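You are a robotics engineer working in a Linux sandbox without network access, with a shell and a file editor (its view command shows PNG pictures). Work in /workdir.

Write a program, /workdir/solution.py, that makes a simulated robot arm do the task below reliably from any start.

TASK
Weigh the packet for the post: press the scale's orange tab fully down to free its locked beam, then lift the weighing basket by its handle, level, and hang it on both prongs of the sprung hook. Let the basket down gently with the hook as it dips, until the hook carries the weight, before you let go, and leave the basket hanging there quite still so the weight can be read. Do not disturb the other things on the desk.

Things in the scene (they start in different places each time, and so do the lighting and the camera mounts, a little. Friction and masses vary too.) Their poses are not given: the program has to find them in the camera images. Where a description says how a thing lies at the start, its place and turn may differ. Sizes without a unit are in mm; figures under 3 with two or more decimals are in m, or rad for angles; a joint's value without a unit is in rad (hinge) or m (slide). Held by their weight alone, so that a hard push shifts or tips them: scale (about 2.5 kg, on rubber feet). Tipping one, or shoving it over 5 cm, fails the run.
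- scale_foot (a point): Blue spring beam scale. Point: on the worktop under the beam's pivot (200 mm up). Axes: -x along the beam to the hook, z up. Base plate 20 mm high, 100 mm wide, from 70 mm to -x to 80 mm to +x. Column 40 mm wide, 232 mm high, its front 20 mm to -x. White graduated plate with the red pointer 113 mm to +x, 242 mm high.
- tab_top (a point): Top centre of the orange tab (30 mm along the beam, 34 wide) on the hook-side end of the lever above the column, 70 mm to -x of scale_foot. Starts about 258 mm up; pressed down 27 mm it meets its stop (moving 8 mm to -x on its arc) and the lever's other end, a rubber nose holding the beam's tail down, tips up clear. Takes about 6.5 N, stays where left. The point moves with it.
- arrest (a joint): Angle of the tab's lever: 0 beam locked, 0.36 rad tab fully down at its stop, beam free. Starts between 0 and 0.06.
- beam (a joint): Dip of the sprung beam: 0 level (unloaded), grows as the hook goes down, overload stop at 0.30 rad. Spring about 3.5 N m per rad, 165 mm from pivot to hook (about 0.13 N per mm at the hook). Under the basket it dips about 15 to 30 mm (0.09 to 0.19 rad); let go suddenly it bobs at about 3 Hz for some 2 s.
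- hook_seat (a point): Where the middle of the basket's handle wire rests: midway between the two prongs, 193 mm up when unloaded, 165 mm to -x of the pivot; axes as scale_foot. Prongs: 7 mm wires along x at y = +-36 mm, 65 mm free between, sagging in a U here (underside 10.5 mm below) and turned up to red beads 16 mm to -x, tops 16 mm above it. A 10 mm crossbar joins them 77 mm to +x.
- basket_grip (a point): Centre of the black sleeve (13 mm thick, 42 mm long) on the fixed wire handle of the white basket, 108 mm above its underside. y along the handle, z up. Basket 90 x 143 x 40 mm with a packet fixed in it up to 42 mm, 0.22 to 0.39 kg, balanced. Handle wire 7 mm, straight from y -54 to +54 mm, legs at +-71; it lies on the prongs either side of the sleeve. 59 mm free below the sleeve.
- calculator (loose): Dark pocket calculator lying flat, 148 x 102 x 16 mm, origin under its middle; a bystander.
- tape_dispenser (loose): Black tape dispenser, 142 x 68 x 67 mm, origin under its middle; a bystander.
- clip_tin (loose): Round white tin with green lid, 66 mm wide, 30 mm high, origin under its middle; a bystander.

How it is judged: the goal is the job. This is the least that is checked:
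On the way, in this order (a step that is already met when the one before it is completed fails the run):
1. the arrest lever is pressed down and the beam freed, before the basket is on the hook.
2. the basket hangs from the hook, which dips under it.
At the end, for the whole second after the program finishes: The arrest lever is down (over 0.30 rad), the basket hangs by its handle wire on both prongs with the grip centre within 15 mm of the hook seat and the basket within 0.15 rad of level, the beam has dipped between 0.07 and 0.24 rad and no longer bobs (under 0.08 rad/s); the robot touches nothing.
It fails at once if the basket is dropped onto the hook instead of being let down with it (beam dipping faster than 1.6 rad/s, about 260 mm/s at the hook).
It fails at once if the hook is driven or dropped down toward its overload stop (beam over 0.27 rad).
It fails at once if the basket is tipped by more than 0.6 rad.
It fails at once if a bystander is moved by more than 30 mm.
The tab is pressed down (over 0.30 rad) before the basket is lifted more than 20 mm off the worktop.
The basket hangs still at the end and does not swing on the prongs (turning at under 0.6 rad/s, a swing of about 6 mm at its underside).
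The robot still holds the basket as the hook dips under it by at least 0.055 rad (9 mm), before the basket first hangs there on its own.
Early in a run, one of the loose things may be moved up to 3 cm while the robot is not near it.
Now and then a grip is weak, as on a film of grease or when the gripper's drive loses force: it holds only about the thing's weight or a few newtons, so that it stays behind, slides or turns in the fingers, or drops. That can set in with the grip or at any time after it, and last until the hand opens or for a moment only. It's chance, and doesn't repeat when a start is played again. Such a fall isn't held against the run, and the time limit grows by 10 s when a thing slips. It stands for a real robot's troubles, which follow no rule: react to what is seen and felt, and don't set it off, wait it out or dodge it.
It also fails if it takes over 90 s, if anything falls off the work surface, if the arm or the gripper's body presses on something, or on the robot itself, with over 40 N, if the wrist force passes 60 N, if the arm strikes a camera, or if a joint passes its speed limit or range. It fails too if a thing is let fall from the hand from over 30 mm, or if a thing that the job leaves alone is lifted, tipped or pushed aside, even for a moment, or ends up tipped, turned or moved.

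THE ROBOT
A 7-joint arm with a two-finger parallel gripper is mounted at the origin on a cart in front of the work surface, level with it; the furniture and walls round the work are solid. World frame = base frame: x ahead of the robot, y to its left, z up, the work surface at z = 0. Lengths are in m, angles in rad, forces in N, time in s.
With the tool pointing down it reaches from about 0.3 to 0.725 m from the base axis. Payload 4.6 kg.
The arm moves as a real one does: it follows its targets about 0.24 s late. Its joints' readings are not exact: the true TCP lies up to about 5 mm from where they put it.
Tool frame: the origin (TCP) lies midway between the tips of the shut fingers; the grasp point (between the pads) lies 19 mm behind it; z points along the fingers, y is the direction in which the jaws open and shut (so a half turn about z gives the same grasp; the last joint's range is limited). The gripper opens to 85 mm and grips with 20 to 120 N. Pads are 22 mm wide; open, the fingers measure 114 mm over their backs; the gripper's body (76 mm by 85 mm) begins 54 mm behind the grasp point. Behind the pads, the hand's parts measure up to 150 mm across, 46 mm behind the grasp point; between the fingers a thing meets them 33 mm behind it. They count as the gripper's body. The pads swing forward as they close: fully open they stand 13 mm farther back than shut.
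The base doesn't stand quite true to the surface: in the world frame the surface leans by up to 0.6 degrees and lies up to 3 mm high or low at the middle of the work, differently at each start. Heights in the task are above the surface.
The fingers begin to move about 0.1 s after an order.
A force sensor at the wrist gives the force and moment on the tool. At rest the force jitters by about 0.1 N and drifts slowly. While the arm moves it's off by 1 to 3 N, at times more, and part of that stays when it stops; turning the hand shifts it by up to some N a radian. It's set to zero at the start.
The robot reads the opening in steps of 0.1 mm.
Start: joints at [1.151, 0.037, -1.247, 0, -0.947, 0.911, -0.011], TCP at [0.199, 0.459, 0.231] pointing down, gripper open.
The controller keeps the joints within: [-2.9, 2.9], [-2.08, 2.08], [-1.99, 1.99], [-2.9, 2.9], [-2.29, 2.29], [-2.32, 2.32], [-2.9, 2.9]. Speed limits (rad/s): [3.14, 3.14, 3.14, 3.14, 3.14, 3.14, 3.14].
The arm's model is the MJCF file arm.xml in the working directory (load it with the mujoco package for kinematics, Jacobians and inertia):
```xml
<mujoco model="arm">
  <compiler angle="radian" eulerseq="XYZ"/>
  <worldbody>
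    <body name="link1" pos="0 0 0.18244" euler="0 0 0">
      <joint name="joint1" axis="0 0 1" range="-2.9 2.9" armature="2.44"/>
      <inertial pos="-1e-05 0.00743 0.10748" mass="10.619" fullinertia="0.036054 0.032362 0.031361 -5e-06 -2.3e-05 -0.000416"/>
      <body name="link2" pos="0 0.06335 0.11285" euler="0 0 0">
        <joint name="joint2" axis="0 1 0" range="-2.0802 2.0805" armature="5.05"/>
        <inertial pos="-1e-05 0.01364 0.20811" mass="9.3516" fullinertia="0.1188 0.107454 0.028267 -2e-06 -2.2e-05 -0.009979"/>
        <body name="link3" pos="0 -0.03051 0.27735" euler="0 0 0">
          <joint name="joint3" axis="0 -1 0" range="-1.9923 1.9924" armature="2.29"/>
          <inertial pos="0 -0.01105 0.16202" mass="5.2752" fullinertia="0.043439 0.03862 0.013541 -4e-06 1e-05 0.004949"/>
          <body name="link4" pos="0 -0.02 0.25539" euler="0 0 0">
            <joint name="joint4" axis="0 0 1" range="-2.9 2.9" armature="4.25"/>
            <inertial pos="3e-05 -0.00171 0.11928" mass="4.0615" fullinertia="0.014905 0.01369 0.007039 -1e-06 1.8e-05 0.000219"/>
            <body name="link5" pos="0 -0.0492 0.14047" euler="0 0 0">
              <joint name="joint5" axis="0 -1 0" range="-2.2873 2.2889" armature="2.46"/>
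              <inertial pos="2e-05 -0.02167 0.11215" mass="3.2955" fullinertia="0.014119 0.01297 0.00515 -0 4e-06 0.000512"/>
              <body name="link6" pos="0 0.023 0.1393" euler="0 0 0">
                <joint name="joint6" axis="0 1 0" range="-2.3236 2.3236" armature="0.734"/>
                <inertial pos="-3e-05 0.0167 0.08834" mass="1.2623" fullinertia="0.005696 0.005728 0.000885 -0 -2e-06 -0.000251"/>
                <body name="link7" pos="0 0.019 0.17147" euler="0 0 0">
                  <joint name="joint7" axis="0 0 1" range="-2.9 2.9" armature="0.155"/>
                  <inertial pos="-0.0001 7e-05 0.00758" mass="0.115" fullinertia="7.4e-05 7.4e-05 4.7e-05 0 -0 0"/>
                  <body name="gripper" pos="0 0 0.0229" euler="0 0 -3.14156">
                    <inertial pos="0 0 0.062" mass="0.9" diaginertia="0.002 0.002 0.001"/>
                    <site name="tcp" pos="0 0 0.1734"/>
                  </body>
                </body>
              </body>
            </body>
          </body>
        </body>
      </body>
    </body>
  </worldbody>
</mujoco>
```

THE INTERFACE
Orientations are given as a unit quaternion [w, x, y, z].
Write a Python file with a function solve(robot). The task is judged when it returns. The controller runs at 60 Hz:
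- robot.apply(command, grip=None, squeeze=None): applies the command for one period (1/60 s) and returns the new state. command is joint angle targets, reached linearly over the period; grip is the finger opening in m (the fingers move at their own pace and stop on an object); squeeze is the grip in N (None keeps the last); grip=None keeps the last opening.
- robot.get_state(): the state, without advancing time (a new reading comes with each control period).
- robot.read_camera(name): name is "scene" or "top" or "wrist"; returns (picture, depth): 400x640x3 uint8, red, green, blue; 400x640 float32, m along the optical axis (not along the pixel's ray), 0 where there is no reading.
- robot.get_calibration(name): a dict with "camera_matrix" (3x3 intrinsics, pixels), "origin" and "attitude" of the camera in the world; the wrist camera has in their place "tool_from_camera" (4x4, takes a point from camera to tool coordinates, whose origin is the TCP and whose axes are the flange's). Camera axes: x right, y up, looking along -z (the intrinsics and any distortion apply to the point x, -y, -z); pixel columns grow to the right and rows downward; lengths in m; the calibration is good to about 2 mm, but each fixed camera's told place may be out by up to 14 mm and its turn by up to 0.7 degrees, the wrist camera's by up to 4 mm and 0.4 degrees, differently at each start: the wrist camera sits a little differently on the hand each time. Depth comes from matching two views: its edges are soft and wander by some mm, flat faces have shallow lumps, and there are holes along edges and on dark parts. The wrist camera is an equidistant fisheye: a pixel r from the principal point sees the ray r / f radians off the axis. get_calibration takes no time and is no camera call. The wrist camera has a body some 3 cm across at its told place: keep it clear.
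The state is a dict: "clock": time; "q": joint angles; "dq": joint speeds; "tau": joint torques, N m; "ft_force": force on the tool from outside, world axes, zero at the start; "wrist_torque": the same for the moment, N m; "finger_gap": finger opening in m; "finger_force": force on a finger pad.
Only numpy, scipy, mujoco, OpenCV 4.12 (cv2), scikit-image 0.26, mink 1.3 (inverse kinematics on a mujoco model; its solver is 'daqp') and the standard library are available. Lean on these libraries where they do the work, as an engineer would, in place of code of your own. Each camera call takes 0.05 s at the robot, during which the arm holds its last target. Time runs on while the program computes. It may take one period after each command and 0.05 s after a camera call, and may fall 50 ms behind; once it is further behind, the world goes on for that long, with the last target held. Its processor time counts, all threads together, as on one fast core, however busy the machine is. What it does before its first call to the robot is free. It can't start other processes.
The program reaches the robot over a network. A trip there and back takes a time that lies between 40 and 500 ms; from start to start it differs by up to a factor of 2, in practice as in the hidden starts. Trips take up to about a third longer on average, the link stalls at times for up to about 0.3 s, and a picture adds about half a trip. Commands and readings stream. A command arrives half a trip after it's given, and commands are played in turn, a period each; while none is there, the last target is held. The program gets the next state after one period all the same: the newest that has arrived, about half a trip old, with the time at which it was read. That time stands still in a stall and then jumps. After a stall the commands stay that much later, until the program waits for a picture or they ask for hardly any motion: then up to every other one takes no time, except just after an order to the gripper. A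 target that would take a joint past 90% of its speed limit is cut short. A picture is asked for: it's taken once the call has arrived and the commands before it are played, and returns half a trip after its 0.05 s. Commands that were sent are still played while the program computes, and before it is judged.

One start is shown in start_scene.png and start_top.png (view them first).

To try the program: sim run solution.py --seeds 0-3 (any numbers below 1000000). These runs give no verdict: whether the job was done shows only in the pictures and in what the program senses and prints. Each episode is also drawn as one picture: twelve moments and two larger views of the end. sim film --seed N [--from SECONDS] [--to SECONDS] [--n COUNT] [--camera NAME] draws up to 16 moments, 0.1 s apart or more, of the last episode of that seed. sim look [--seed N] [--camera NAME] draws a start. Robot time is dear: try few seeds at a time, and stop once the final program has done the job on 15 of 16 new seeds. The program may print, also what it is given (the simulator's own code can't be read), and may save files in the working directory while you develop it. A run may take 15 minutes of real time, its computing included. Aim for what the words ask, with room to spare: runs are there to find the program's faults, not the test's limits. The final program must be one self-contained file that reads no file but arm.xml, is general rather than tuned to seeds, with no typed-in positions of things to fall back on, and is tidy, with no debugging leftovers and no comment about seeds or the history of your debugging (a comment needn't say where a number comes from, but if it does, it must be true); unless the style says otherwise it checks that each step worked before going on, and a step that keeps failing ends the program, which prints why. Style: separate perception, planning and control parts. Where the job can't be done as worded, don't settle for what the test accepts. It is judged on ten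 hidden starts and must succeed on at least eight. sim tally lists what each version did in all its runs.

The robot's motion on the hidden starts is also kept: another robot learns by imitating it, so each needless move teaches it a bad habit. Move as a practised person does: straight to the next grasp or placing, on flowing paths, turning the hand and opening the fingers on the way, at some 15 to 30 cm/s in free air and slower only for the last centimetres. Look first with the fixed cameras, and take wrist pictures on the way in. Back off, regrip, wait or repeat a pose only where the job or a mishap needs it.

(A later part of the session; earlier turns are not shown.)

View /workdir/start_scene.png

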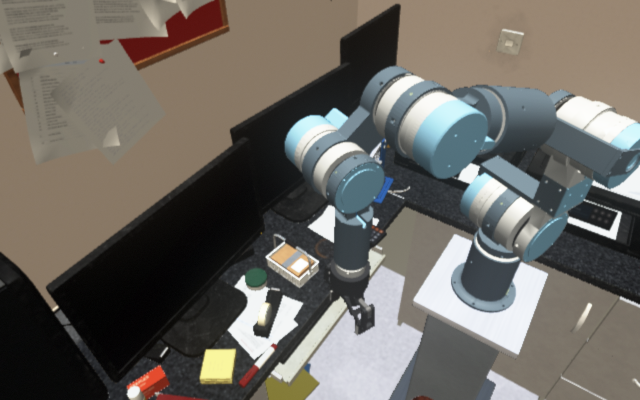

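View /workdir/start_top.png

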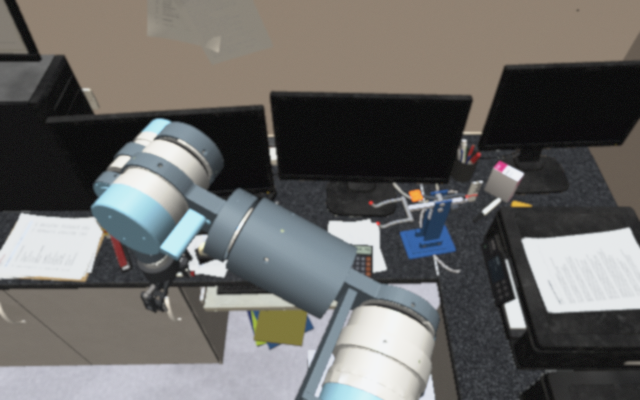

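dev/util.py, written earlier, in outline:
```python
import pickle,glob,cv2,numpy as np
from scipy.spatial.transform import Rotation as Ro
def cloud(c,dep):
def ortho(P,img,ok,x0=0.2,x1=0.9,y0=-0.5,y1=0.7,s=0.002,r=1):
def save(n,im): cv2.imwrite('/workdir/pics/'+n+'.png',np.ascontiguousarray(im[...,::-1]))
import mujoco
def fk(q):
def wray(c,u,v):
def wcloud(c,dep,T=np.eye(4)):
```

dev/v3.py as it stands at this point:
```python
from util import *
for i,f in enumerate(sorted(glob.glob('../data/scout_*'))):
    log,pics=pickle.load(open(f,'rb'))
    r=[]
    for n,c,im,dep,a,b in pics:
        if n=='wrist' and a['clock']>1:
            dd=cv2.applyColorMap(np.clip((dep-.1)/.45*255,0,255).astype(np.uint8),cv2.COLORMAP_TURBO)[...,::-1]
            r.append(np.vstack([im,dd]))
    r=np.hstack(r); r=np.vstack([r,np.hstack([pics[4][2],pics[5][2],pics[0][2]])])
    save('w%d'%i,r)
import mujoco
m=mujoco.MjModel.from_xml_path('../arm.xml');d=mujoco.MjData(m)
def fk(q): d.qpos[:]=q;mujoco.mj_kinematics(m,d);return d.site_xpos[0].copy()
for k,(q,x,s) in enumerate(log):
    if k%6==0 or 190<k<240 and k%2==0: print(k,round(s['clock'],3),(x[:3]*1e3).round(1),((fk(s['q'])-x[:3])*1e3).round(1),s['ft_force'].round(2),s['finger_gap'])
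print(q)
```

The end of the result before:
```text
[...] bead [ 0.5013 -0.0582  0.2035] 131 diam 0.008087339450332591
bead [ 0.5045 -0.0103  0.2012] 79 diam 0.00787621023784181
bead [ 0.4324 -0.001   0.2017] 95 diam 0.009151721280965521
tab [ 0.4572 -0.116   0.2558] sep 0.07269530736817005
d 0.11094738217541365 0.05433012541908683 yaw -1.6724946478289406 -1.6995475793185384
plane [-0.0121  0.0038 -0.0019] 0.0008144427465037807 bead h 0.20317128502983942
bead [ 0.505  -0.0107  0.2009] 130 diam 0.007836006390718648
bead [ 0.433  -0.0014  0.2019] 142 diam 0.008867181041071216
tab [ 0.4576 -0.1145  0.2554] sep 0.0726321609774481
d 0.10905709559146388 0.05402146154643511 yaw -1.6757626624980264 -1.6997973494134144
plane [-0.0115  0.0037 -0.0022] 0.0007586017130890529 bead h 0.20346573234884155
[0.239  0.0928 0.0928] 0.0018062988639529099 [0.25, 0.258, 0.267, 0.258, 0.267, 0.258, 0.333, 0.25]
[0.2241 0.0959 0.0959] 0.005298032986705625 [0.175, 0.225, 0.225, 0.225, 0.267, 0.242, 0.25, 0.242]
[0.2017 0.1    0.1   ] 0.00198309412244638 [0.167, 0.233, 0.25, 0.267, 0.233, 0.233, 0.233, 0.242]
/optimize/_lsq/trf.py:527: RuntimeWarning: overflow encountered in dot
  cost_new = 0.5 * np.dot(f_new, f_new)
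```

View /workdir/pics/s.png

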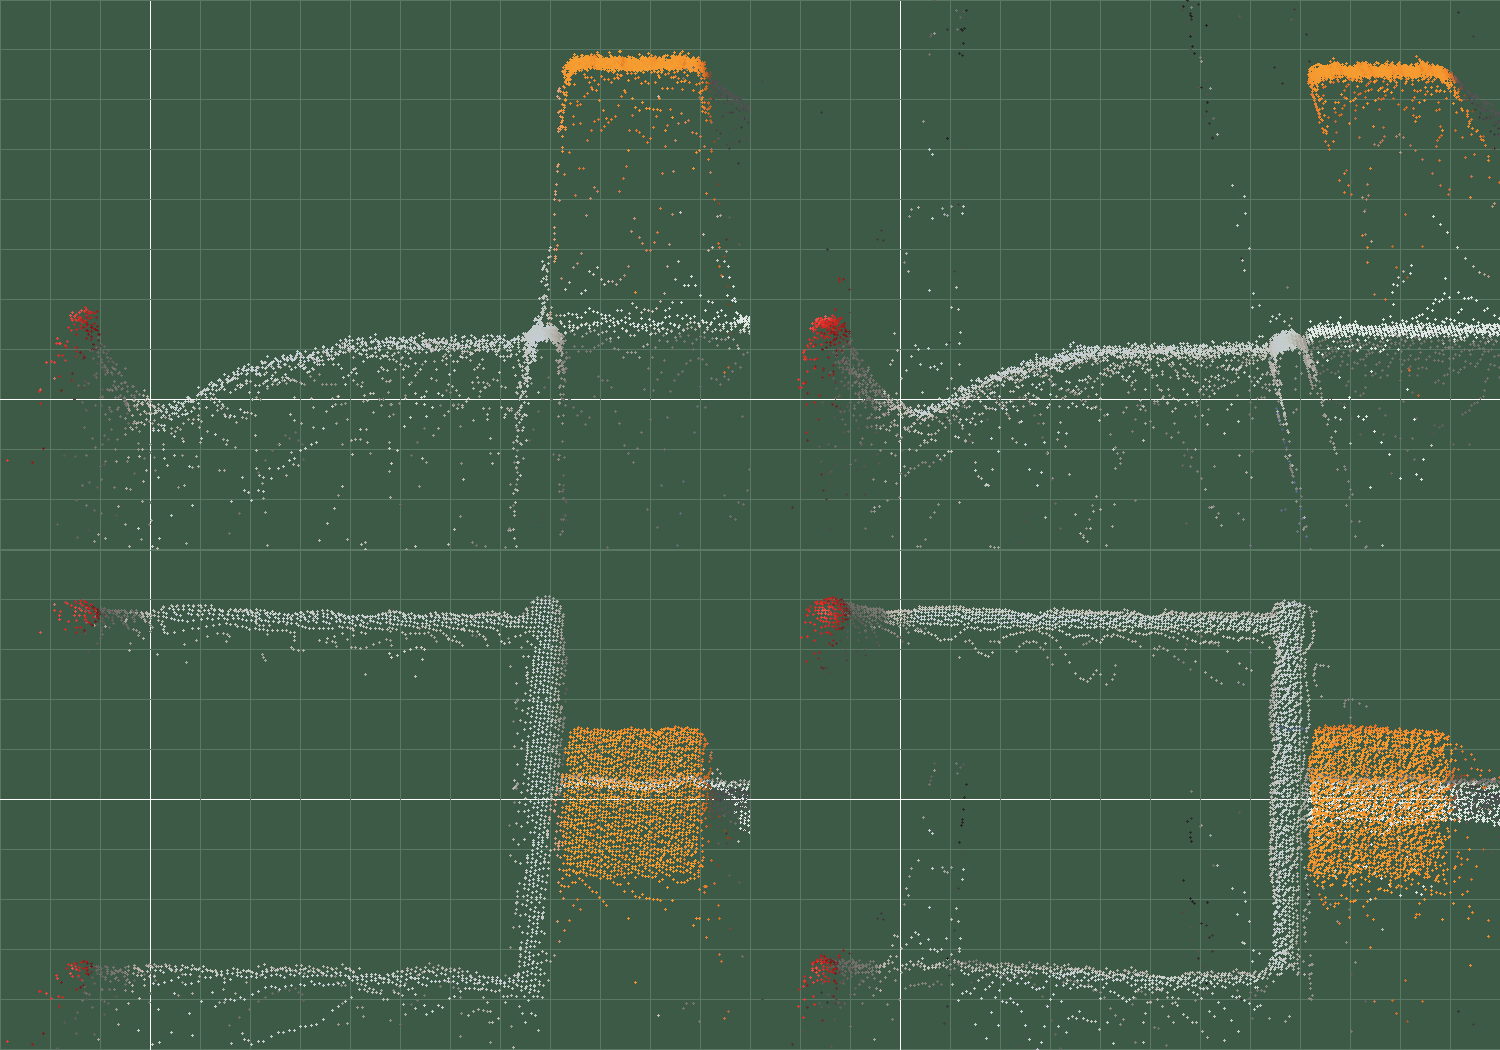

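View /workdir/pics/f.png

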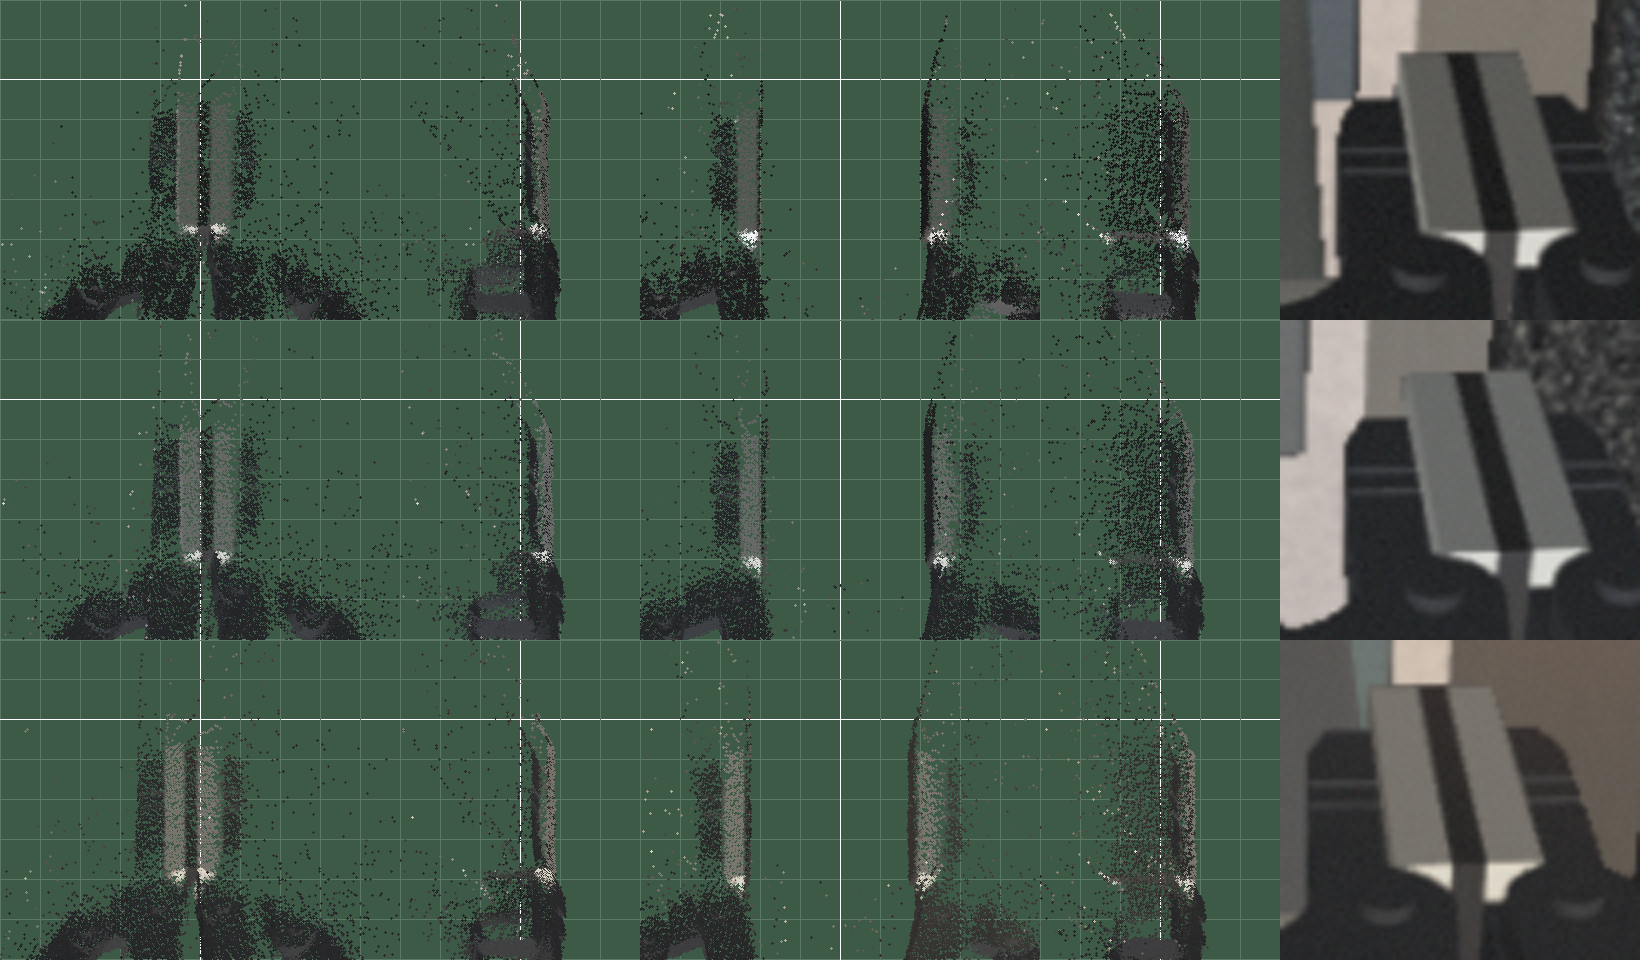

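```bash
cd /workdir/dev; cat > v5.py <<'E'
from util import *
r=[]
for f in sorted(glob.glob('../data/scout_*')):
    log,pics=pickle.load(open(f,'rb'))
    n,c,im,dep,a,b=pics[7];P=wcloud(c,dep,fk(b['q']));ok=dep>0
    k=ok&(P[...,2]>.098)&(P[...,2]<.125)&(P[...,0]<.595)&(P[...,0]>.38)&(abs(P[...,1]-.22)<.12)
    p=P[k];s=p[im[k].max(1)<60];mid=np.median(s,0);w=p[np.linalg.norm(p-mid,axis=1)<.06];ey=np.linalg.svd(w-w.mean(0),full_matrices=False)[2][0];ey[2]=0;ey/=np.linalg.norm(ey)
    print(mid,ey)
    Q=(P-mid+[0,0,.005])@np.c_[np.cross(ey,[0,0,1]),ey,[0,0,1]];k=ok&(abs(Q[...,0])<.06)&(abs(Q[...,1])<.09)&(Q[...,2]<.02)
    r.append(np.vstack([scat(Q[k],im[k],(1,2),(-.08,.08,-.11,.02)),scat(Q[k],im[k],(1,0),(-.08,.08,-.06,.06)),scat(Q[k],im[k],(0,2),(-.08,.08,-.11,.02))]))
    k=ok&(P[...,2]>.06)&(P[...,0]>.58)&(P[...,1]>.29);print('left monitor',np.percentile(P[k],[1,5,50],axis=0))
    k=ok&(P[...,2]>.06)&(P[...,0]>.63)&(abs(P[...,1]-.18)<.05);print('mid monitor',np.percentile(P[k],[1,5,50],axis=0))
save('b',np.hstack(r))
E
python v5.py; cd ..; python - <<'E'
s=open('dev/scout.py').read()
a=s.index("    go([.38");
s=s[:a]+'''    go([tab[0],tab[1],.33,0],3.,0.); pic('wrist')
    n,c,im,dep,_,st=pics[-1]
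    K=c['camera_matrix'];v,u=np.mgrid[:400,:640];a=(u-K[0,2])/K[0,0];b=(v-K[1,2])/K[1,1];r=np.hypot(a,b)+1e-9;t=np.tan(r)/r
    M=cfg.get_transform_frame_to_world('tcp','site').as_matrix()@c['tool_from_camera']
    P=(np.stack([a*t,-b*t,-np.ones_like(a)],-1)*dep[...,None])@M[:3,:3].T+M[:3,3];h=cv2.cvtColor(im,cv2.COLOR_RGB2HSV)
    k=(h[...,0]>5)&(h[...,0]<22)&(h[...,1]>150)&(h[...,2]>150)&(abs(P[...,2]-.255)<.02);t=np.median(P[k],0);print(t)
    for y in (1.3,2.5,-1.3): go([tab[0],tab[1],.33,y],1.2 if y>0 else 2.8);pic('wrist')
    go([t[0],t[1],t[2]+.012,0],1.3,hold=.3)
    go([t[0],t[1]+.006,t[2]-.016,0],1.,hold=0)
    for i in range(300):
        cur=cur+[0,0,-.005/60,0];step(cur)
        if log[-1][2]['ft_force'][2]>13:break
    go(cur,.1);go(cur+[0,0,.09,0],1.);pic('wrist')
    pickle.dump((log,pics),open('/workdir/data/eye_%.3f.pkl'%t[0],'wb'))
'''
open('dev/eye.py','w').write(s)
E
sim run dev/eye.py --seeds 3-5
```

View /workdir/pics/b.png

```text
[0.44848982 0.2505361  0.11000759] [-0.11158977  0.99375436  0.        ]
left monitor [[0.59274987 0.29049796 0.09941128]
 [0.59493332 0.29231965 0.11843323]
 [0.60241976 0.32089903 0.18135491]]
mid monitor [[0.65244423 0.13096471 0.09916486]
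 [0.65445313 0.13487646 0.108434  ]
 [0.66038924 0.18059449 0.1493201 ]]
[0.50668647 0.18494042 0.11460696] [-0.71568209  0.6984262   0.        ]
left monitor [[0.59452624 0.29017023 0.06213   ]
 [0.5972248  0.29075014 0.07280214]
 [0.60230613 0.29944841 0.14282112]]
mid monitor [[0.65405745 0.13103947 0.11025331]
 [0.65573982 0.13619202 0.11893014]
 [0.66190113 0.18066205 0.18457585]]
[0.54834693 0.2434625  0.11057051] [-0.42373399  0.90578668  0.        ]
left monitor [[0.59832665 0.29023431 0.06165321]
 [0.60269589 0.29112258 0.06622036]
 [0.60983698 0.30906857 0.12890565]]
mid monitor [[0.65844676 0.13101383 0.10255684]
 [0.66090999 0.13488661 0.11343373]
 [0.66756906 0.18082067 0.18208896]]
seed 3: ran (21.16 s, 0.06 s of it while the program computed)
  peaks (forces smoothed over 0.04 s; joint_speed as a share of its limit): {'wrist_N': 34.81, 'joint_speed': 0.79}
  printed:
    [ 0.42273209 -0.15020465  0.25675353] 80
    [ 0.42077358 -0.14312197  0.25113536]
seed 4: ran (20.55 s, 0.15 s of it while the program computed)
  peaks (forces smoothed over 0.04 s; joint_speed as a share of its limit): {'wrist_N': 29.08, 'joint_speed': 0.8}
  printed:
    [ 0.5319192  -0.15963937  0.24076155] 71
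    [ 0.5458112  -0.16228568  0.25384054]
seed 5: ran (20.87 s, 0.07 s of it while the program computed)
  peaks (forces smoothed over 0.04 s; joint_speed as a share of its limit): {'wrist_N': 29.94, 'joint_speed': 0.8}
  printed:
    [ 0.45727235 -0.10145048  0.23990677] 82
    [ 0.45901851 -0.09629508  0.25169609]
seed 3 drawn, picture: /workdir/pics/film_12_3.png
seed 4 drawn, picture: /workdir/pics/film_12_4.png
seed 5 drawn, picture: /workdir/pics/film_12_5.png
3 run
```

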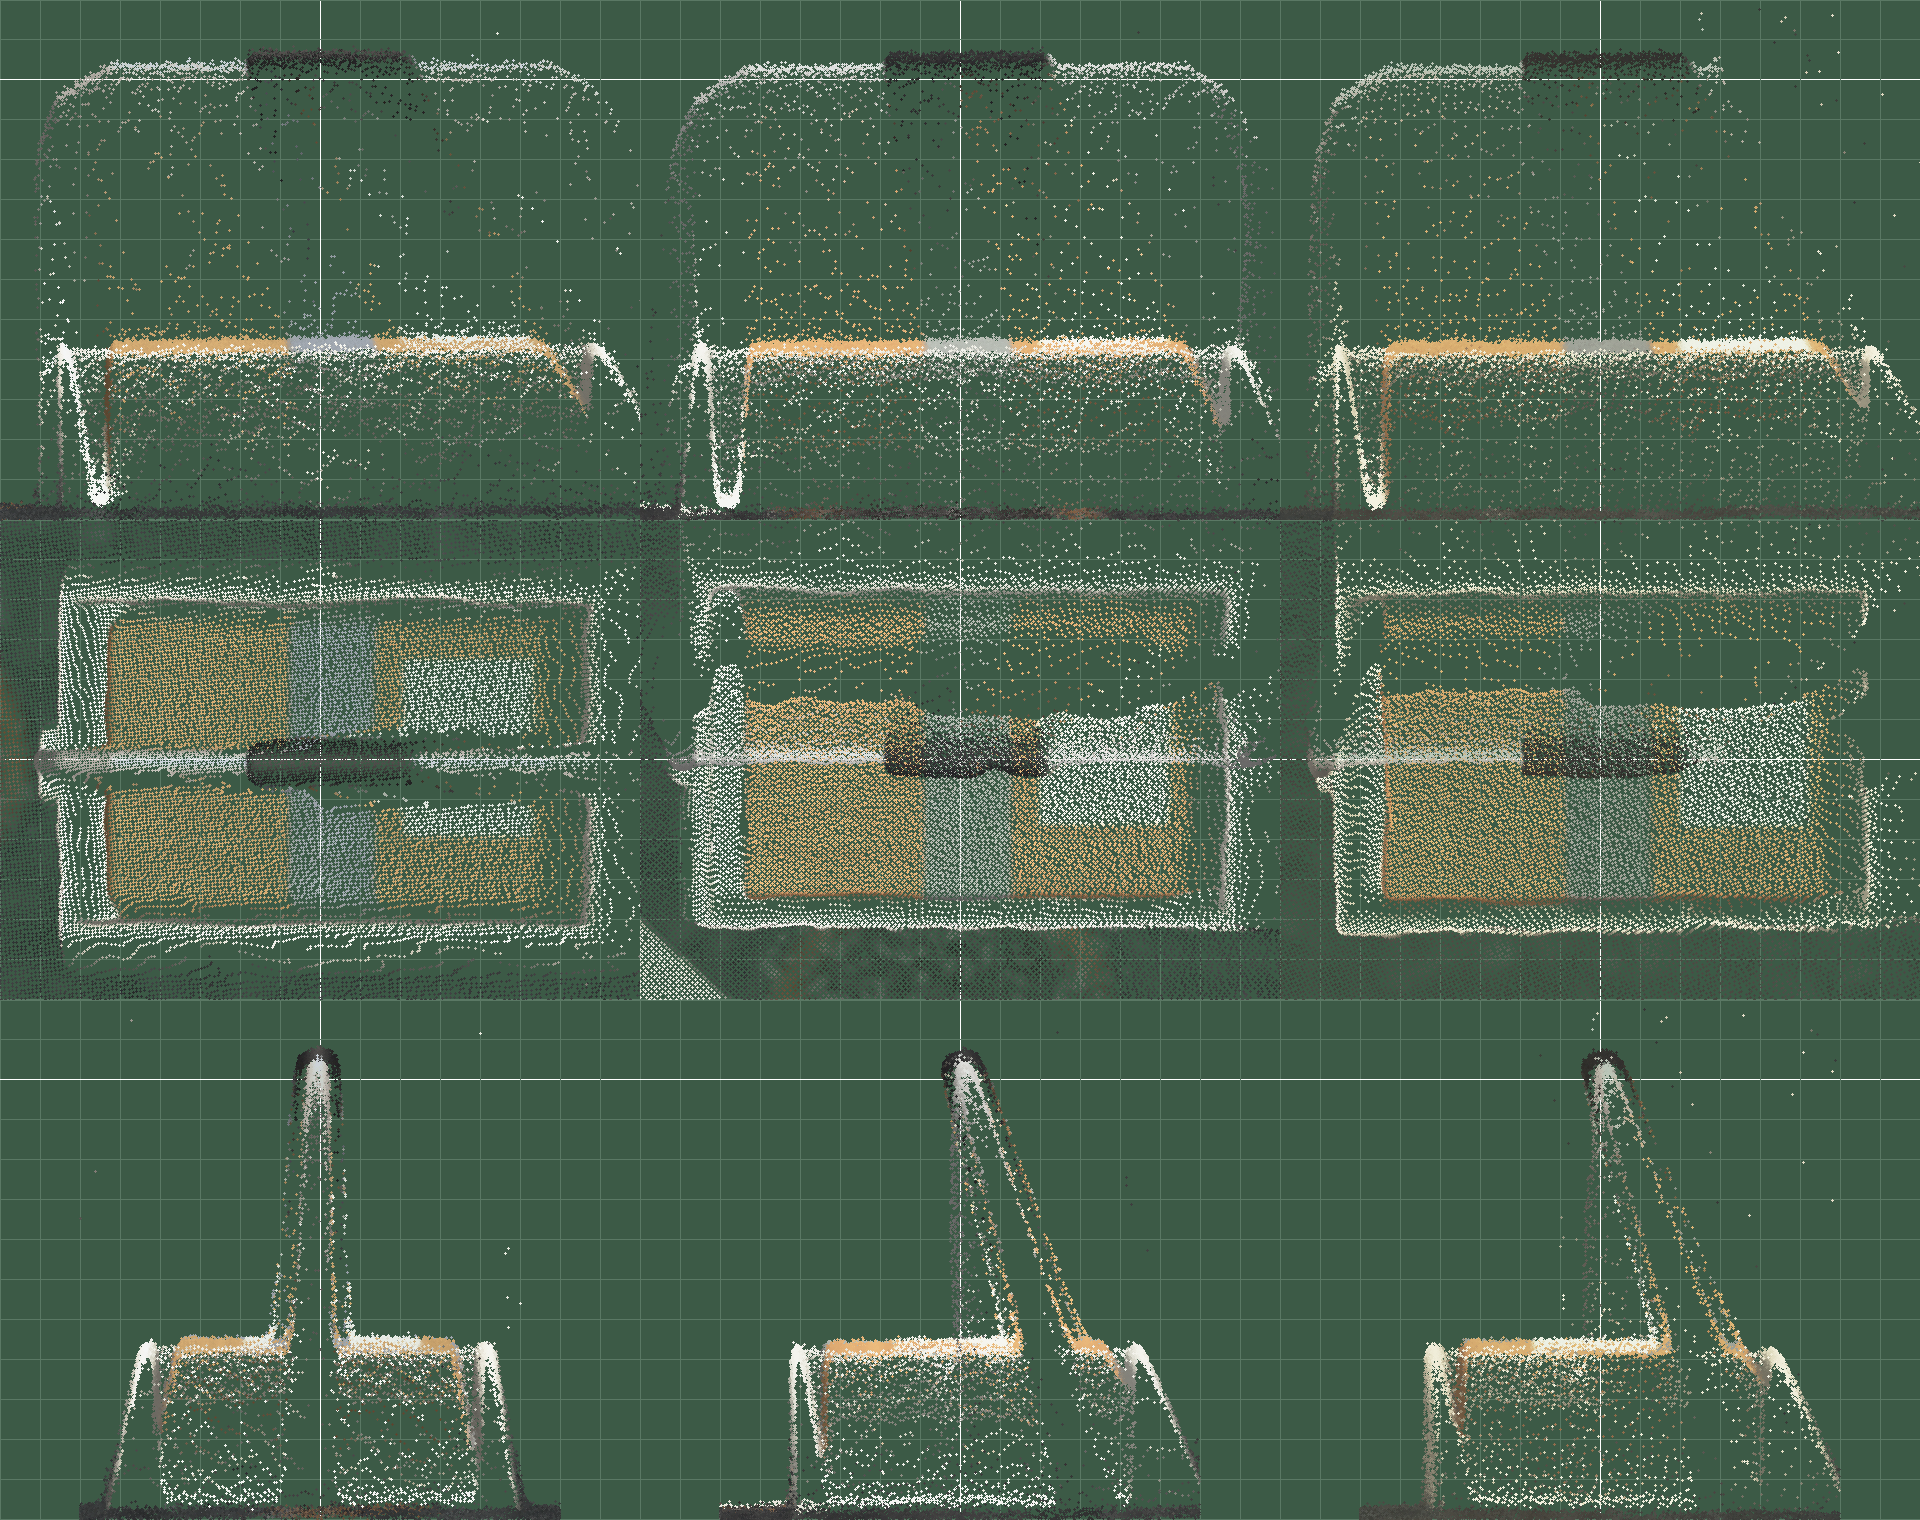

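```bash
cd /workdir/dev; cat > v6.py <<'E'
from util import *
from scipy import ndimage as ni
np.set_printoptions(precision=4,suppress=True)
g=[]
for f in sorted(glob.glob('../data/eye_*')):
    log,pics=pickle.load(open(f,'rb'));A=[];B=[]
    for n,c,im,dep,a,b in pics[3:]:
        T=fk(b['q']);P=wcloud(c,dep,T);h=cv2.cvtColor(im,cv2.COLOR_RGB2HSV);ok=dep>0
        org=(h[...,0]>7)&(h[...,0]<22)&(h[...,1]>150)&(h[...,2]>150)
        k=org&(abs(P[...,2]-.245)<.025)&ok;z=np.median(P[k][:,2]);k&=abs(P[...,2]-z)<.002
        (cx,cy),wh,_=cv2.minAreaRect((P[k][:,:2]*1e3).astype(np.float32))
        Q=wcloud(c,dep);kk=ok&(Q[...,2]<-.012)&(Q[...,2]>-.032)&(abs(Q[...,1])<.005)&(abs(Q[...,0])<.03)
        print(round(cx,1),round(cy,1),z.round(4),np.round(wh,1),'face x',np.median(Q[kk][:,0]).round(4))
        A.append(np.c_[np.eye(2),T[:2,:2]]);B.append([cx,cy])
    s=np.linalg.lstsq(np.vstack(A[:4]),np.hstack(B[:4]))[0];print('tab, bias in tool xy',s,np.vstack(A[:4])@s-np.hstack(B[:4]))
    n,c,im,dep,a,b=pics[3];Q=wcloud(c,dep);k=(dep>0)&(Q[...,2]<.02)&(Q[...,2]>-.06)&(abs(Q[...,1])<.05)&(abs(Q[...,0])<.03)
    g.append(np.hstack([scat(Q[k],im[k],(1,2),(-.03,.03,-.06,.02),5000),scat(Q[k],im[k],(0,2),(-.03,.03,-.06,.02),5000),pics[3][2],pics[-1][2]]))
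    z=np.array([fk(l[2]['q'])[2,3] for l in log]);i0=np.argmax((z<.262)&(np.arange(len(z))>200));i1=np.argmin(z+(np.arange(len(z))<200))
    for i in list(range(i0,i1+30,6)): print('  ',round(log[i][1][2]*1e3,1),round(z[i]*1e3,1),log[i][2]['ft_force'].round(1))
save('f',np.vstack(g))
E
python v6.py
```

View /workdir/pics/f.png

```text
419.6 -143.6 0.2511 [28.8 31.7] face x 0.0098
420.2 -144.5 0.2511 [29.6 32. ] face x 0.0097
420.5 -144.3 0.2511 [28.9 31.9] face x 0.0098
420.2 -143.1 0.2511 [28.1 31.4] face x 0.0097
420.0 -139.3 0.2276 [26.7 31. ] face x 0.0097
tab, bias in tool xy [ 420.2508 -143.7862   -0.6456   -0.1171] [-0.0071 -0.1178 -0.2456  0.17    0.234   0.0264  0.0187 -0.0786]
   248.7 261.9 [-0.  -0.3 -0.2]
   243.5 259.7 [-0.3 -0.8 -0.1]
   239.3 255.9 [-0.3 -0.3 -0.2]
   236.5 252.3 [ 0.1 -0.9 -0.1]
   235.3 248.1 [-0.4  2.2  7.5]
   235.1 246.8 [-0.2  4.   8.7]
   234.6 246.8 [-0.2  4.   8.7]
   234.1 238.0 [1.5 7.7 8.5]
   233.6 236.6 [1.4 8.  8. ]
   233.1 236.0 [1.7 8.  8.2]
   232.6 235.6 [2.  8.4 8.1]
   232.1 235.1 [1.9 8.8 7.8]
   231.6 234.6 [2.4 8.8 8.2]
   231.1 234.1 [2.3 9.  8.1]
   230.6 233.5 [1.7 9.4 8.1]
   230.1 233.1 [2.1 9.3 7.9]
   229.6 232.5 [1.8 9.4 7.5]
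   229.1 232.1 [2.3 9.2 7.7]
   228.6 231.5 [2.2 9.3 8.2]
   228.1 231.0 [1.8 9.2 8. ]
   227.6 230.5 [1.9 9.3 7.7]
   227.1 230.0 [1.7 9.6 7.3]
   226.6 229.5 [1.9 9.2 7.7]
   226.1 229.0 [1.8 9.4 7.3]
   225.6 228.4 [1.9 9.4 7.2]
   225.1 227.9 [1.9 9.4 7.3]
   224.6 227.5 [ 2.2 10.8  9.8]
   224.1 227.2 [ 2.2 12.6 12.3]
   223.9 226.9 [ 2.1 13.6 14.5]
   223.9 226.5 [ 1.5 15.4 17.2]
   223.9 226.2 [ 1.7 16.5 20.5]
   223.9 226.0 [ 1.5 17.2 24.3]
   223.9 225.8 [ 0.9 17.4 27. ]
   223.9 225.7 [ 0.6 18.  28.4]
   223.9 225.6 [ 0.4 18.  28.9]
   224.0 225.6 [ 0.5 18.1 29.2]
   226.4 225.6 [ 0.4 17.9 29.4]
   233.6 225.6 [ 0.5 18.1 29.7]
   245.9 225.6 [ 0.5 18.  29. ]
   261.8 226.8 [0.3 9.7 7.6]
   278.8 230.4 [ 0.9 -0.4 -0.5]
   294.2 238.6 [ 0.5  0.2 -0.8]
   305.7 250.8 [-0.7  0.6 -1.4]
460.3 -97.0 0.2517 [28.4 31.7] face x 0.012
459.5 -94.4 0.2517 [29.1 30.5] face x 0.0121
457.3 -93.3 0.2517 [28.6 31.4] face x 0.0119
457.2 -97.8 0.2516 [28.3 32. ] face x 0.012
461.7 -93.2 0.2266 [25.  30.8] face x 0.012
tab, bias in tool xy [458.0228 -95.6477   1.9278   1.3084] [-0.3018  0.008   0.2787  0.2325 -0.0348 -0.174   0.0579 -0.0664]
   246.6 262.0 [ 1.2 -0.3  0.4]
   241.8 259.4 [1.  0.1 0.4]
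   238.2 255.7 [ 0.8 -0.7  0.8]
   236.3 251.3 [1.5 3.  8.7]
   235.7 247.8 [ 3.3  8.  10.8]
   235.4 243.9 [ 3.8  9.3 10. ]
   234.9 239.8 [4.2 9.5 9.7]
   234.4 239.2 [4.1 9.6 9.4]
   233.9 236.7 [5.2 9.4 8.8]
   233.4 236.0 [4.9 9.2 8.8]
   232.9 235.6 [4.9 9.1 8.4]
   232.4 235.2 [5.1 9.  8.5]
   231.9 234.9 [4.9 9.  8.7]
   231.4 234.2 [4.6 9.1 8.6]
   230.9 233.7 [4.8 9.1 8.4]
   230.4 233.2 [5.  8.9 8.2]
   229.9 232.9 [4.9 8.7 8.3]
   229.4 232.2 [4.8 8.8 8.1]
   228.9 231.7 [5.3 8.7 7.7]
   228.4 231.2 [5.  8.7 7.9]
   227.9 230.7 [4.9 9.1 8.3]
   227.4 230.2 [4.9 8.8 7.9]
   226.9 229.7 [4.9 9.8 9.9]
   226.4 229.4 [ 5.1 11.1 12.6]
   226.2 229.2 [ 5.  12.5 14.4]
   226.2 228.8 [ 5.5 13.6 17.3]
   226.2 228.5 [ 5.6 15.1 18.8]
   226.2 228.2 [ 5.6 16.6 21.3]
   226.2 228.0 [ 5.7 17.2 22.4]
   226.2 227.9 [ 5.8 17.6 22.7]
   226.2 227.9 [ 5.6 17.8 23.2]
   226.3 227.9 [ 5.7 17.8 23.2]
   228.7 227.9 [ 5.7 17.8 23.1]
   235.9 227.9 [ 5.7 17.5 23.2]
   248.2 227.9 [ 5.6 17.7 23.4]
   264.1 228.9 [3.5 8.7 6.2]
   281.1 232.7 [ 0.2 -0.4 -0.6]
   296.5 242.3 [ 0.2  0.2 -0.1]
544.7 -162.6 0.2538 [29.  31.8] face x 0.0101
544.7 -162.7 0.2537 [28.3 32.1] face x 0.0102
544.6 -162.6 0.2538 [28.1 31.5] face x 0.0101
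544.6 -162.1 0.2538 [27.8 32.8] face x 0.0101
545.6 -158.9 0.2299 [26.1 32.1] face x 0.0101
tab, bias in tool xy [ 544.6584 -162.464    -0.1578    0.0413] [-0.17    0.1195 -0.0451  0.0954  0.1996  0.0248  0.0156 -0.2397]
   245.4 261.7 [ 0.1  1.3 -0.1]
   241.4 258.6 [0.3 0.4 0.2]
   238.9 254.9 [1.6 3.3 7.8]
   237.9 250.0 [3.2 7.7 9.5]
   237.7 245.8 [4.4 8.1 8.8]
   237.2 242.7 [5.3 8.6 8.1]
   236.7 240.5 [5.6 8.  8.6]
   236.2 239.5 [5.7 8.3 8. ]
   235.7 238.6 [5.5 9.  8.5]
   235.2 238.0 [5.8 8.8 8.2]
   234.7 237.4 [5.8 9.1 8.5]
   234.2 236.9 [5.7 9.3 8. ]
   233.7 236.4 [5.7 9.4 8.3]
   233.2 235.8 [5.6 9.5 7.8]
   232.7 235.4 [5.4 9.6 8. ]
   232.2 234.8 [5.2 9.5 7.8]
   231.7 234.4 [5.4 9.6 7.6]
   231.2 234.2 [ 5.5 10.6  9.6]
   230.7 233.9 [ 6.3 11.3 12. ]
   230.3 233.6 [ 6.6 11.8 14.2]
   230.3 233.3 [ 7.  12.5 17.6]
   230.3 233.1 [ 6.4 12.8 20.1]
   230.3 232.9 [ 6.2 13.  22.9]
   230.3 232.8 [ 5.9 13.1 24.4]
   230.3 232.7 [ 5.5 13.2 25.4]
   230.3 232.7 [ 5.4 13.3 25.6]
   230.3 232.7 [ 5.4 13.1 25.9]
   231.6 232.7 [ 5.4 13.6 25.8]
   237.1 232.7 [ 5.6 13.5 25.9]
   247.7 232.7 [ 5.4 13.4 25.7]
   262.7 232.9 [ 5.6 12.5 18.6]
   279.6 235.1 [ 1.4  1.2 -0.1]
   295.9 241.5 [-0.4  0.9 -1. ]
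   308.9 251.6 [ 0.3  1.3 -0.5]
```

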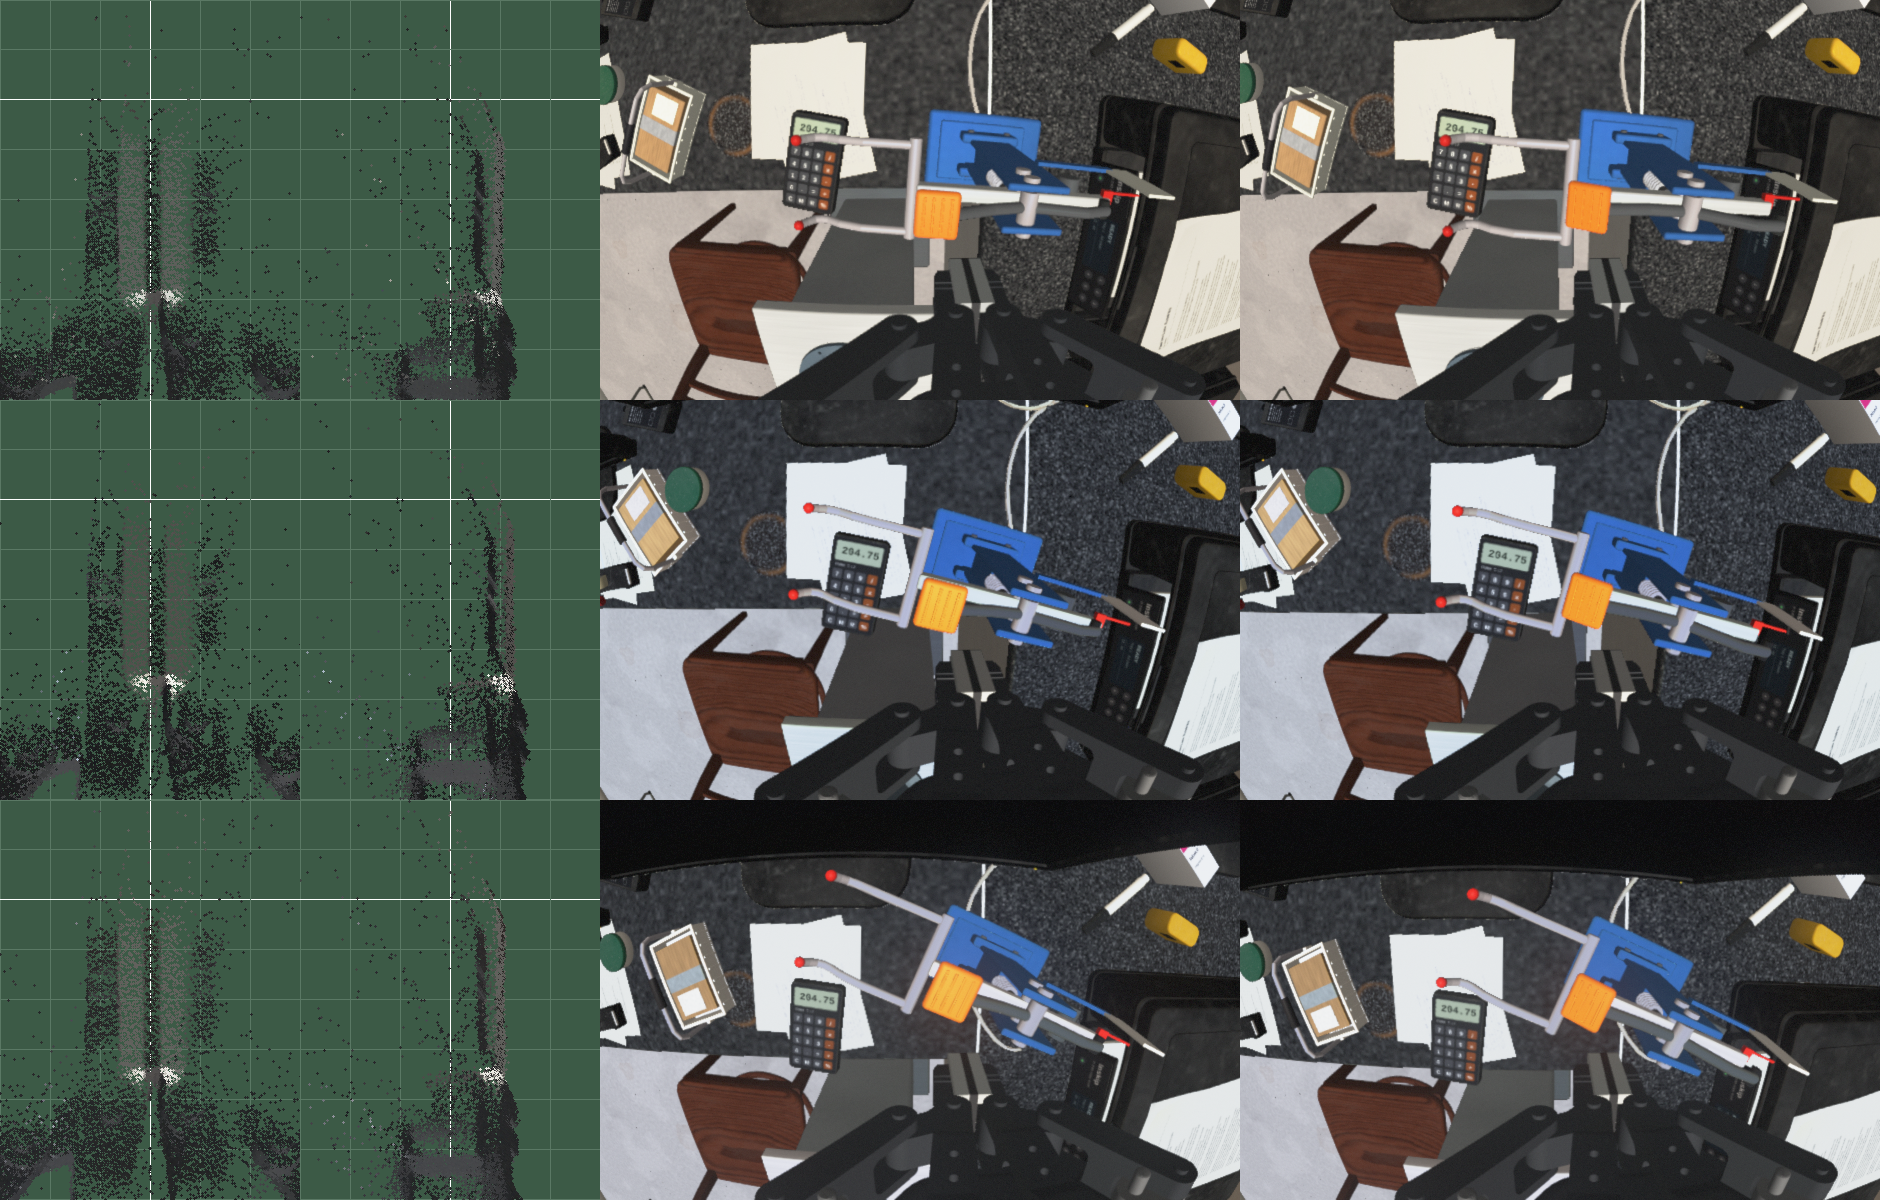

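```bash
cd /workdir/dev; cat > v7.py <<'E'
from util import *
log,pics=pickle.load(open(sorted(glob.glob('../data/eye_*'))[-1],'rb'))
Ps=[];Is=[]
for n,c,im,dep,a,b in pics[3:7]:
    P=wcloud(c,dep,fk(b['q']));k=(dep>0.18)&(P[...,2]>.05)&(P[...,2]<.3)&(P[...,0]>.45)&(P[...,0]<.72)&(abs(P[...,1]+.05)<.2);Ps.append(P[k]);Is.append(np.maximum(im[k],30))
P=np.vstack(Ps);I=np.vstack(Is)
save('s',np.hstack([scat(P,I,(1,0),(-.25,.15,.45,.72),3000),scat(P,I,(2,0),(.05,.3,.45,.72),3000)]))
r=(I[:,0]>180)&(I[:,1]<80)&(P[:,1]>-.12)&(P[:,2]>.195);print(np.median(P[r&(P[:,0]>.59)],0),np.median(P[r&(P[:,0]<.59)],0))
for y in(-.15,-.1,-.05,0,.05): k=(abs(P[:,1]-y)<.01)&(P[:,0]>.64)&(P[:,2]>.1);print(y,np.percentile(P[k],[5,50],axis=0))
E
python v7.py
```

View /workdir/pics/s.png

```text
[ 0.62084866 -0.07588739  0.20359838] [ 0.55497952 -0.04806971  0.20456783]
-0.15 [[ 0.64272027 -0.15890029  0.12725499]
 [ 0.64865135 -0.1498611   0.22123519]]
-0.1 [[ 0.64415192 -0.10899519  0.12555086]
 [ 0.65157482 -0.09982308  0.22976571]]
-0.05 [[ 0.64481822 -0.05889421  0.1217959 ]
 [ 0.65311395 -0.04989649  0.21834558]]
0 [[ 6.47036342e-01 -8.99086802e-03  1.20334061e-01]
 [ 6.55702206e-01 -2.84968328e-04  2.25306935e-01]]
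0.05 [[0.64884511 0.04081763 0.117568  ]
 [0.65671276 0.04928312 0.19963785]]
```

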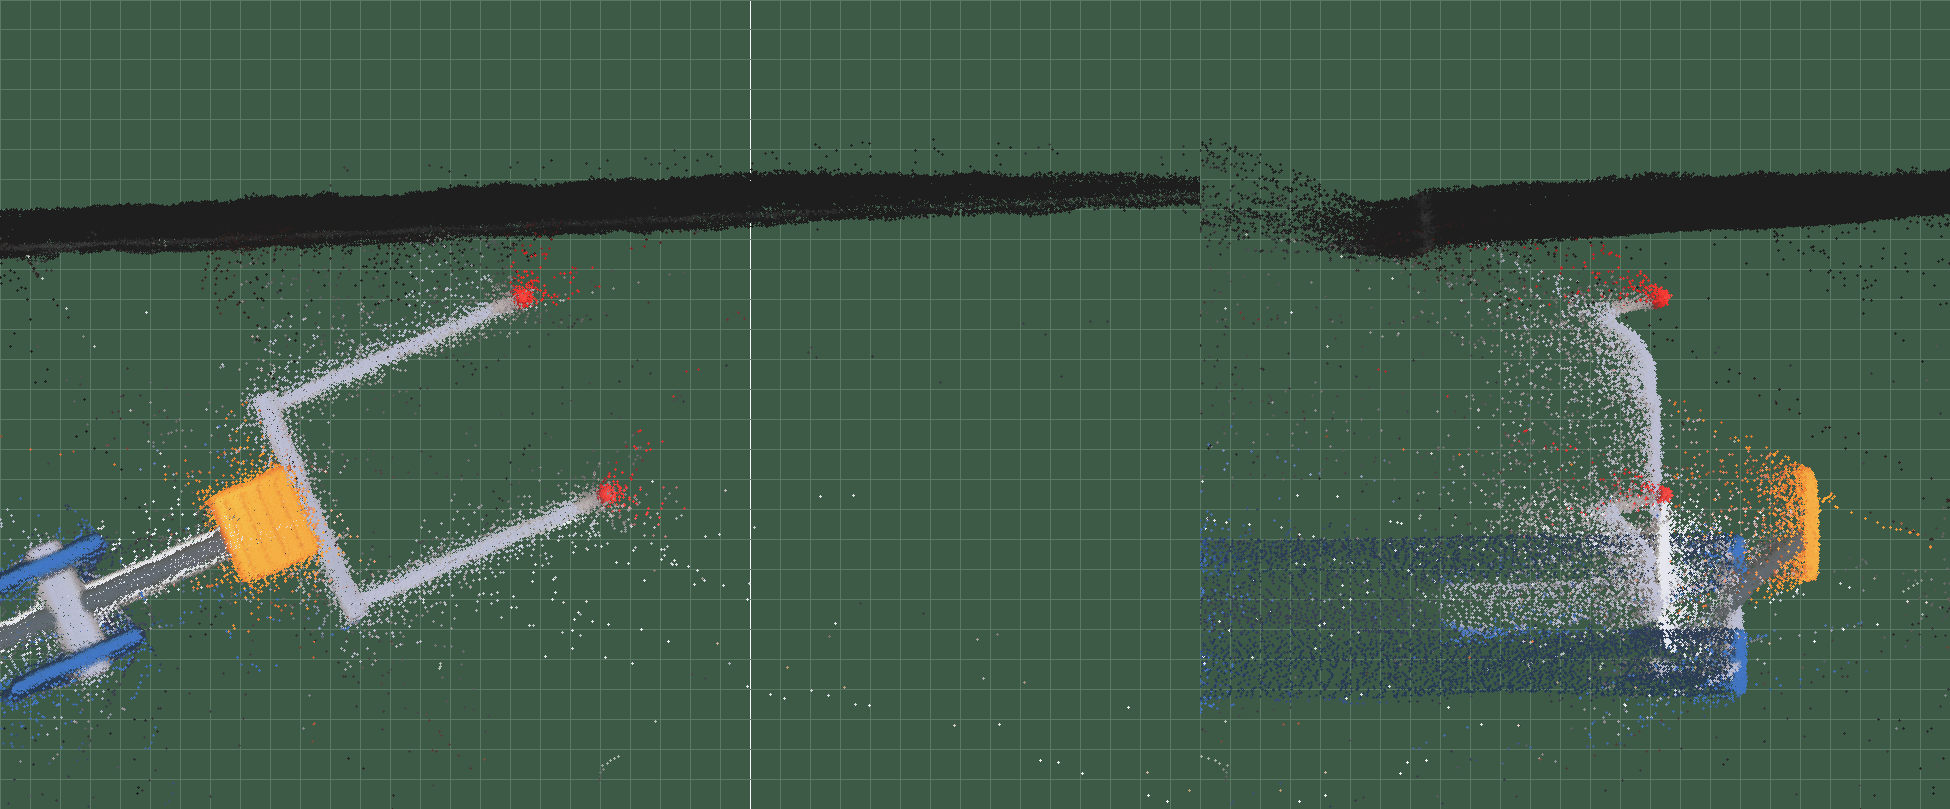

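```bash
cd /workdir/dev; cat > v8.py <<'E'
from util import *
np.set_printoptions(precision=2,suppress=True)
for f in sorted(glob.glob('../data/eye_*')+glob.glob('../data/scout_*')):
    log,pics=pickle.load(open(f,'rb'));t=np.array([l[2]['clock'] for l in log]);F=np.array([l[2]['ft_force'] for l in log])
    print(f)
    for n,c,im,dep,a,b in pics[3:]:
        if n=='wrist':
            i=np.searchsorted(t,a['clock']);print('  ',round(t[i],1),log[i][1][3].round(1),F[i-8:i+1].mean(0),F[i-8:i+1].std(0),b['ft_force'],F[i-30:i-15].mean(0),F[i-30:i-15].std(0))
E
python v8.py
```

```text
../data/eye_0.421.pkl
   4.3 0.0 [ 0.1  -0.38 -0.16] [0.13 0.13 0.08] [-0.24 -0.27  0.06] [ 0.23 -0.47 -0.16] [0.26 0.25 0.2 ]
   6.4 1.3 [-0.03  0.05 -0.24] [0.14 0.14 0.14] [-0.13 -0.    0.01] [-0.28 -0.03 -0.15] [0.41 0.41 0.29]
   8.5 2.5 [-0.49 -0.21 -0.21] [0.07 0.12 0.13] [-0.63 -0.02 -0.45] [-0.54 -0.22 -0.09] [0.35 0.32 0.29]
   12.1 -1.3 [-0.31 -0.57 -0.37] [0.11 0.09 0.1 ] [-0.48 -0.6  -0.34] [-0.34 -0.62 -0.51] [0.24 0.21 0.22]
   19.5 0.0 [ 0.1  -0.7  -0.21] [0.11 0.16 0.16] [ 0.23 -0.7  -0.08] [ 0.11 -0.56 -0.11] [0.29 0.28 0.32]
../data/eye_0.459.pkl
   4.4 0.0 [ 0.77 -0.23  0.08] [0.13 0.16 0.17] [ 1.02 -0.33 -0.03] [ 1.13 -0.4  -0.02] [0.28 0.3  0.44]
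   6.5 1.3 [ 0.14  0.13 -0.13] [0.13 0.11 0.06] [ 0.1  -0.09 -0.05] [ 0.14 -0.17 -0.15] [0.29 0.34 0.2 ]
   8.6 2.5 [-0.15 -0.55 -0.13] [0.07 0.14 0.13] [-0.34 -0.77 -0.03] [-0.06 -0.69 -0.1 ] [0.32 0.28 0.23]
   12.2 -1.3 [ 1.08 -1.01  0.03] [0.18 0.14 0.11] [ 0.93 -0.98 -0.08] [ 0.7  -1.3  -0.04] [0.31 0.23 0.31]
   19.3 0.0 [ 0.77 -0.24 -0.11] [0.14 0.17 0.15] [ 0.73 -0.31 -0.12] [ 0.88 -0.02  0.27] [0.31 0.25 0.2 ]
../data/eye_0.546.pkl
   4.3 0.0 [ 0.22  0.82 -0.11] [0.14 0.15 0.19] [ 0.27  1.1  -0.12] [ 0.1   0.72 -0.16] [0.24 0.26 0.29]
   6.5 1.3 [ 0.1  -0.23  0.09] [0.18 0.11 0.12] [ 0.31 -0.14  0.11] [ 0.28  0.09 -0.27] [0.3  0.31 0.19]
   8.5 2.5 [ 0.94  0.05 -0.15] [0.14 0.1  0.08] [ 1.27 -0.14 -0.02] [ 1.11 -0.36 -0.13] [0.27 0.32 0.34]
   12.2 -1.3 [1.18 1.43 0.04] [0.1  0.12 0.1 ] [1.08 1.57 0.01] [ 1.1   1.47 -0.07] [0.22 0.27 0.24]
   18.8 0.0 [-0.08  1.02  0.02] [0.12 0.11 0.12] [ 0.08  0.93 -0.23] [-0.06  0.76  0.15] [0.35 0.34 0.49]
../data/scout_0.444.pkl
   4.7 0.0 [-0.38 -0.2   0.25] [0.19 0.18 0.11] [-0.29 -0.35  0.07] [-0.18 -0.57 -0.06] [0.62 0.24 0.23]
   7.2 0.0 [-0.45 -0.41  0.1 ] [0.11 0.11 0.09] [-0.59 -0.21 -0.05] [ 0.14  0.17 -0.36] [0.4  0.37 0.56]
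   10.6 -1.6 [-0.79 -0.06 -0.24] [0.13 0.16 0.12] [-0.81 -0.06 -0.05] [-0.73 -0.21 -0.14] [0.25 0.21 0.19]
../data/scout_0.475.pkl
   4.5 0.0 [ 1.13 -1.06 -0.29] [0.16 0.12 0.15] [ 1.18 -1.42  0.19] [ 1.55 -2.18  0.06] [0.24 0.38 0.38]
   6.9 0.0 [ 1.16 -1.14 -0.03] [0.2  0.1  0.16] [ 1.16 -0.98  0.03] [ 0.83 -1.21 -0.38] [0.3  0.28 0.27]
   10.3 -1.6 [ 0.01 -3.21 -0.1 ] [0.19 0.1  0.1 ] [ 0.1  -3.2   0.12] [-0.13 -3.22 -0.1 ] [0.27 0.17 0.16]
../data/scout_0.537.pkl
   4.6 0.0 [-1.27 -0.   -0.08] [0.13 0.15 0.09] [-1.23  0.35 -0.17] [-0.95 -0.21 -0.01] [0.25 0.29 0.22]
   6.9 0.0 [-1.18  0.18 -0.1 ] [0.13 0.15 0.16] [-0.97  0.09  0.04] [-1.08  0.24 -0.22] [0.25 0.25 0.27]
   10.3 -1.6 [-1.46  1.44  0.13] [0.05 0.15 0.08] [-1.58  1.39  0.13] [-1.66  1.49  0.08] [0.2  0.18 0.28]
```

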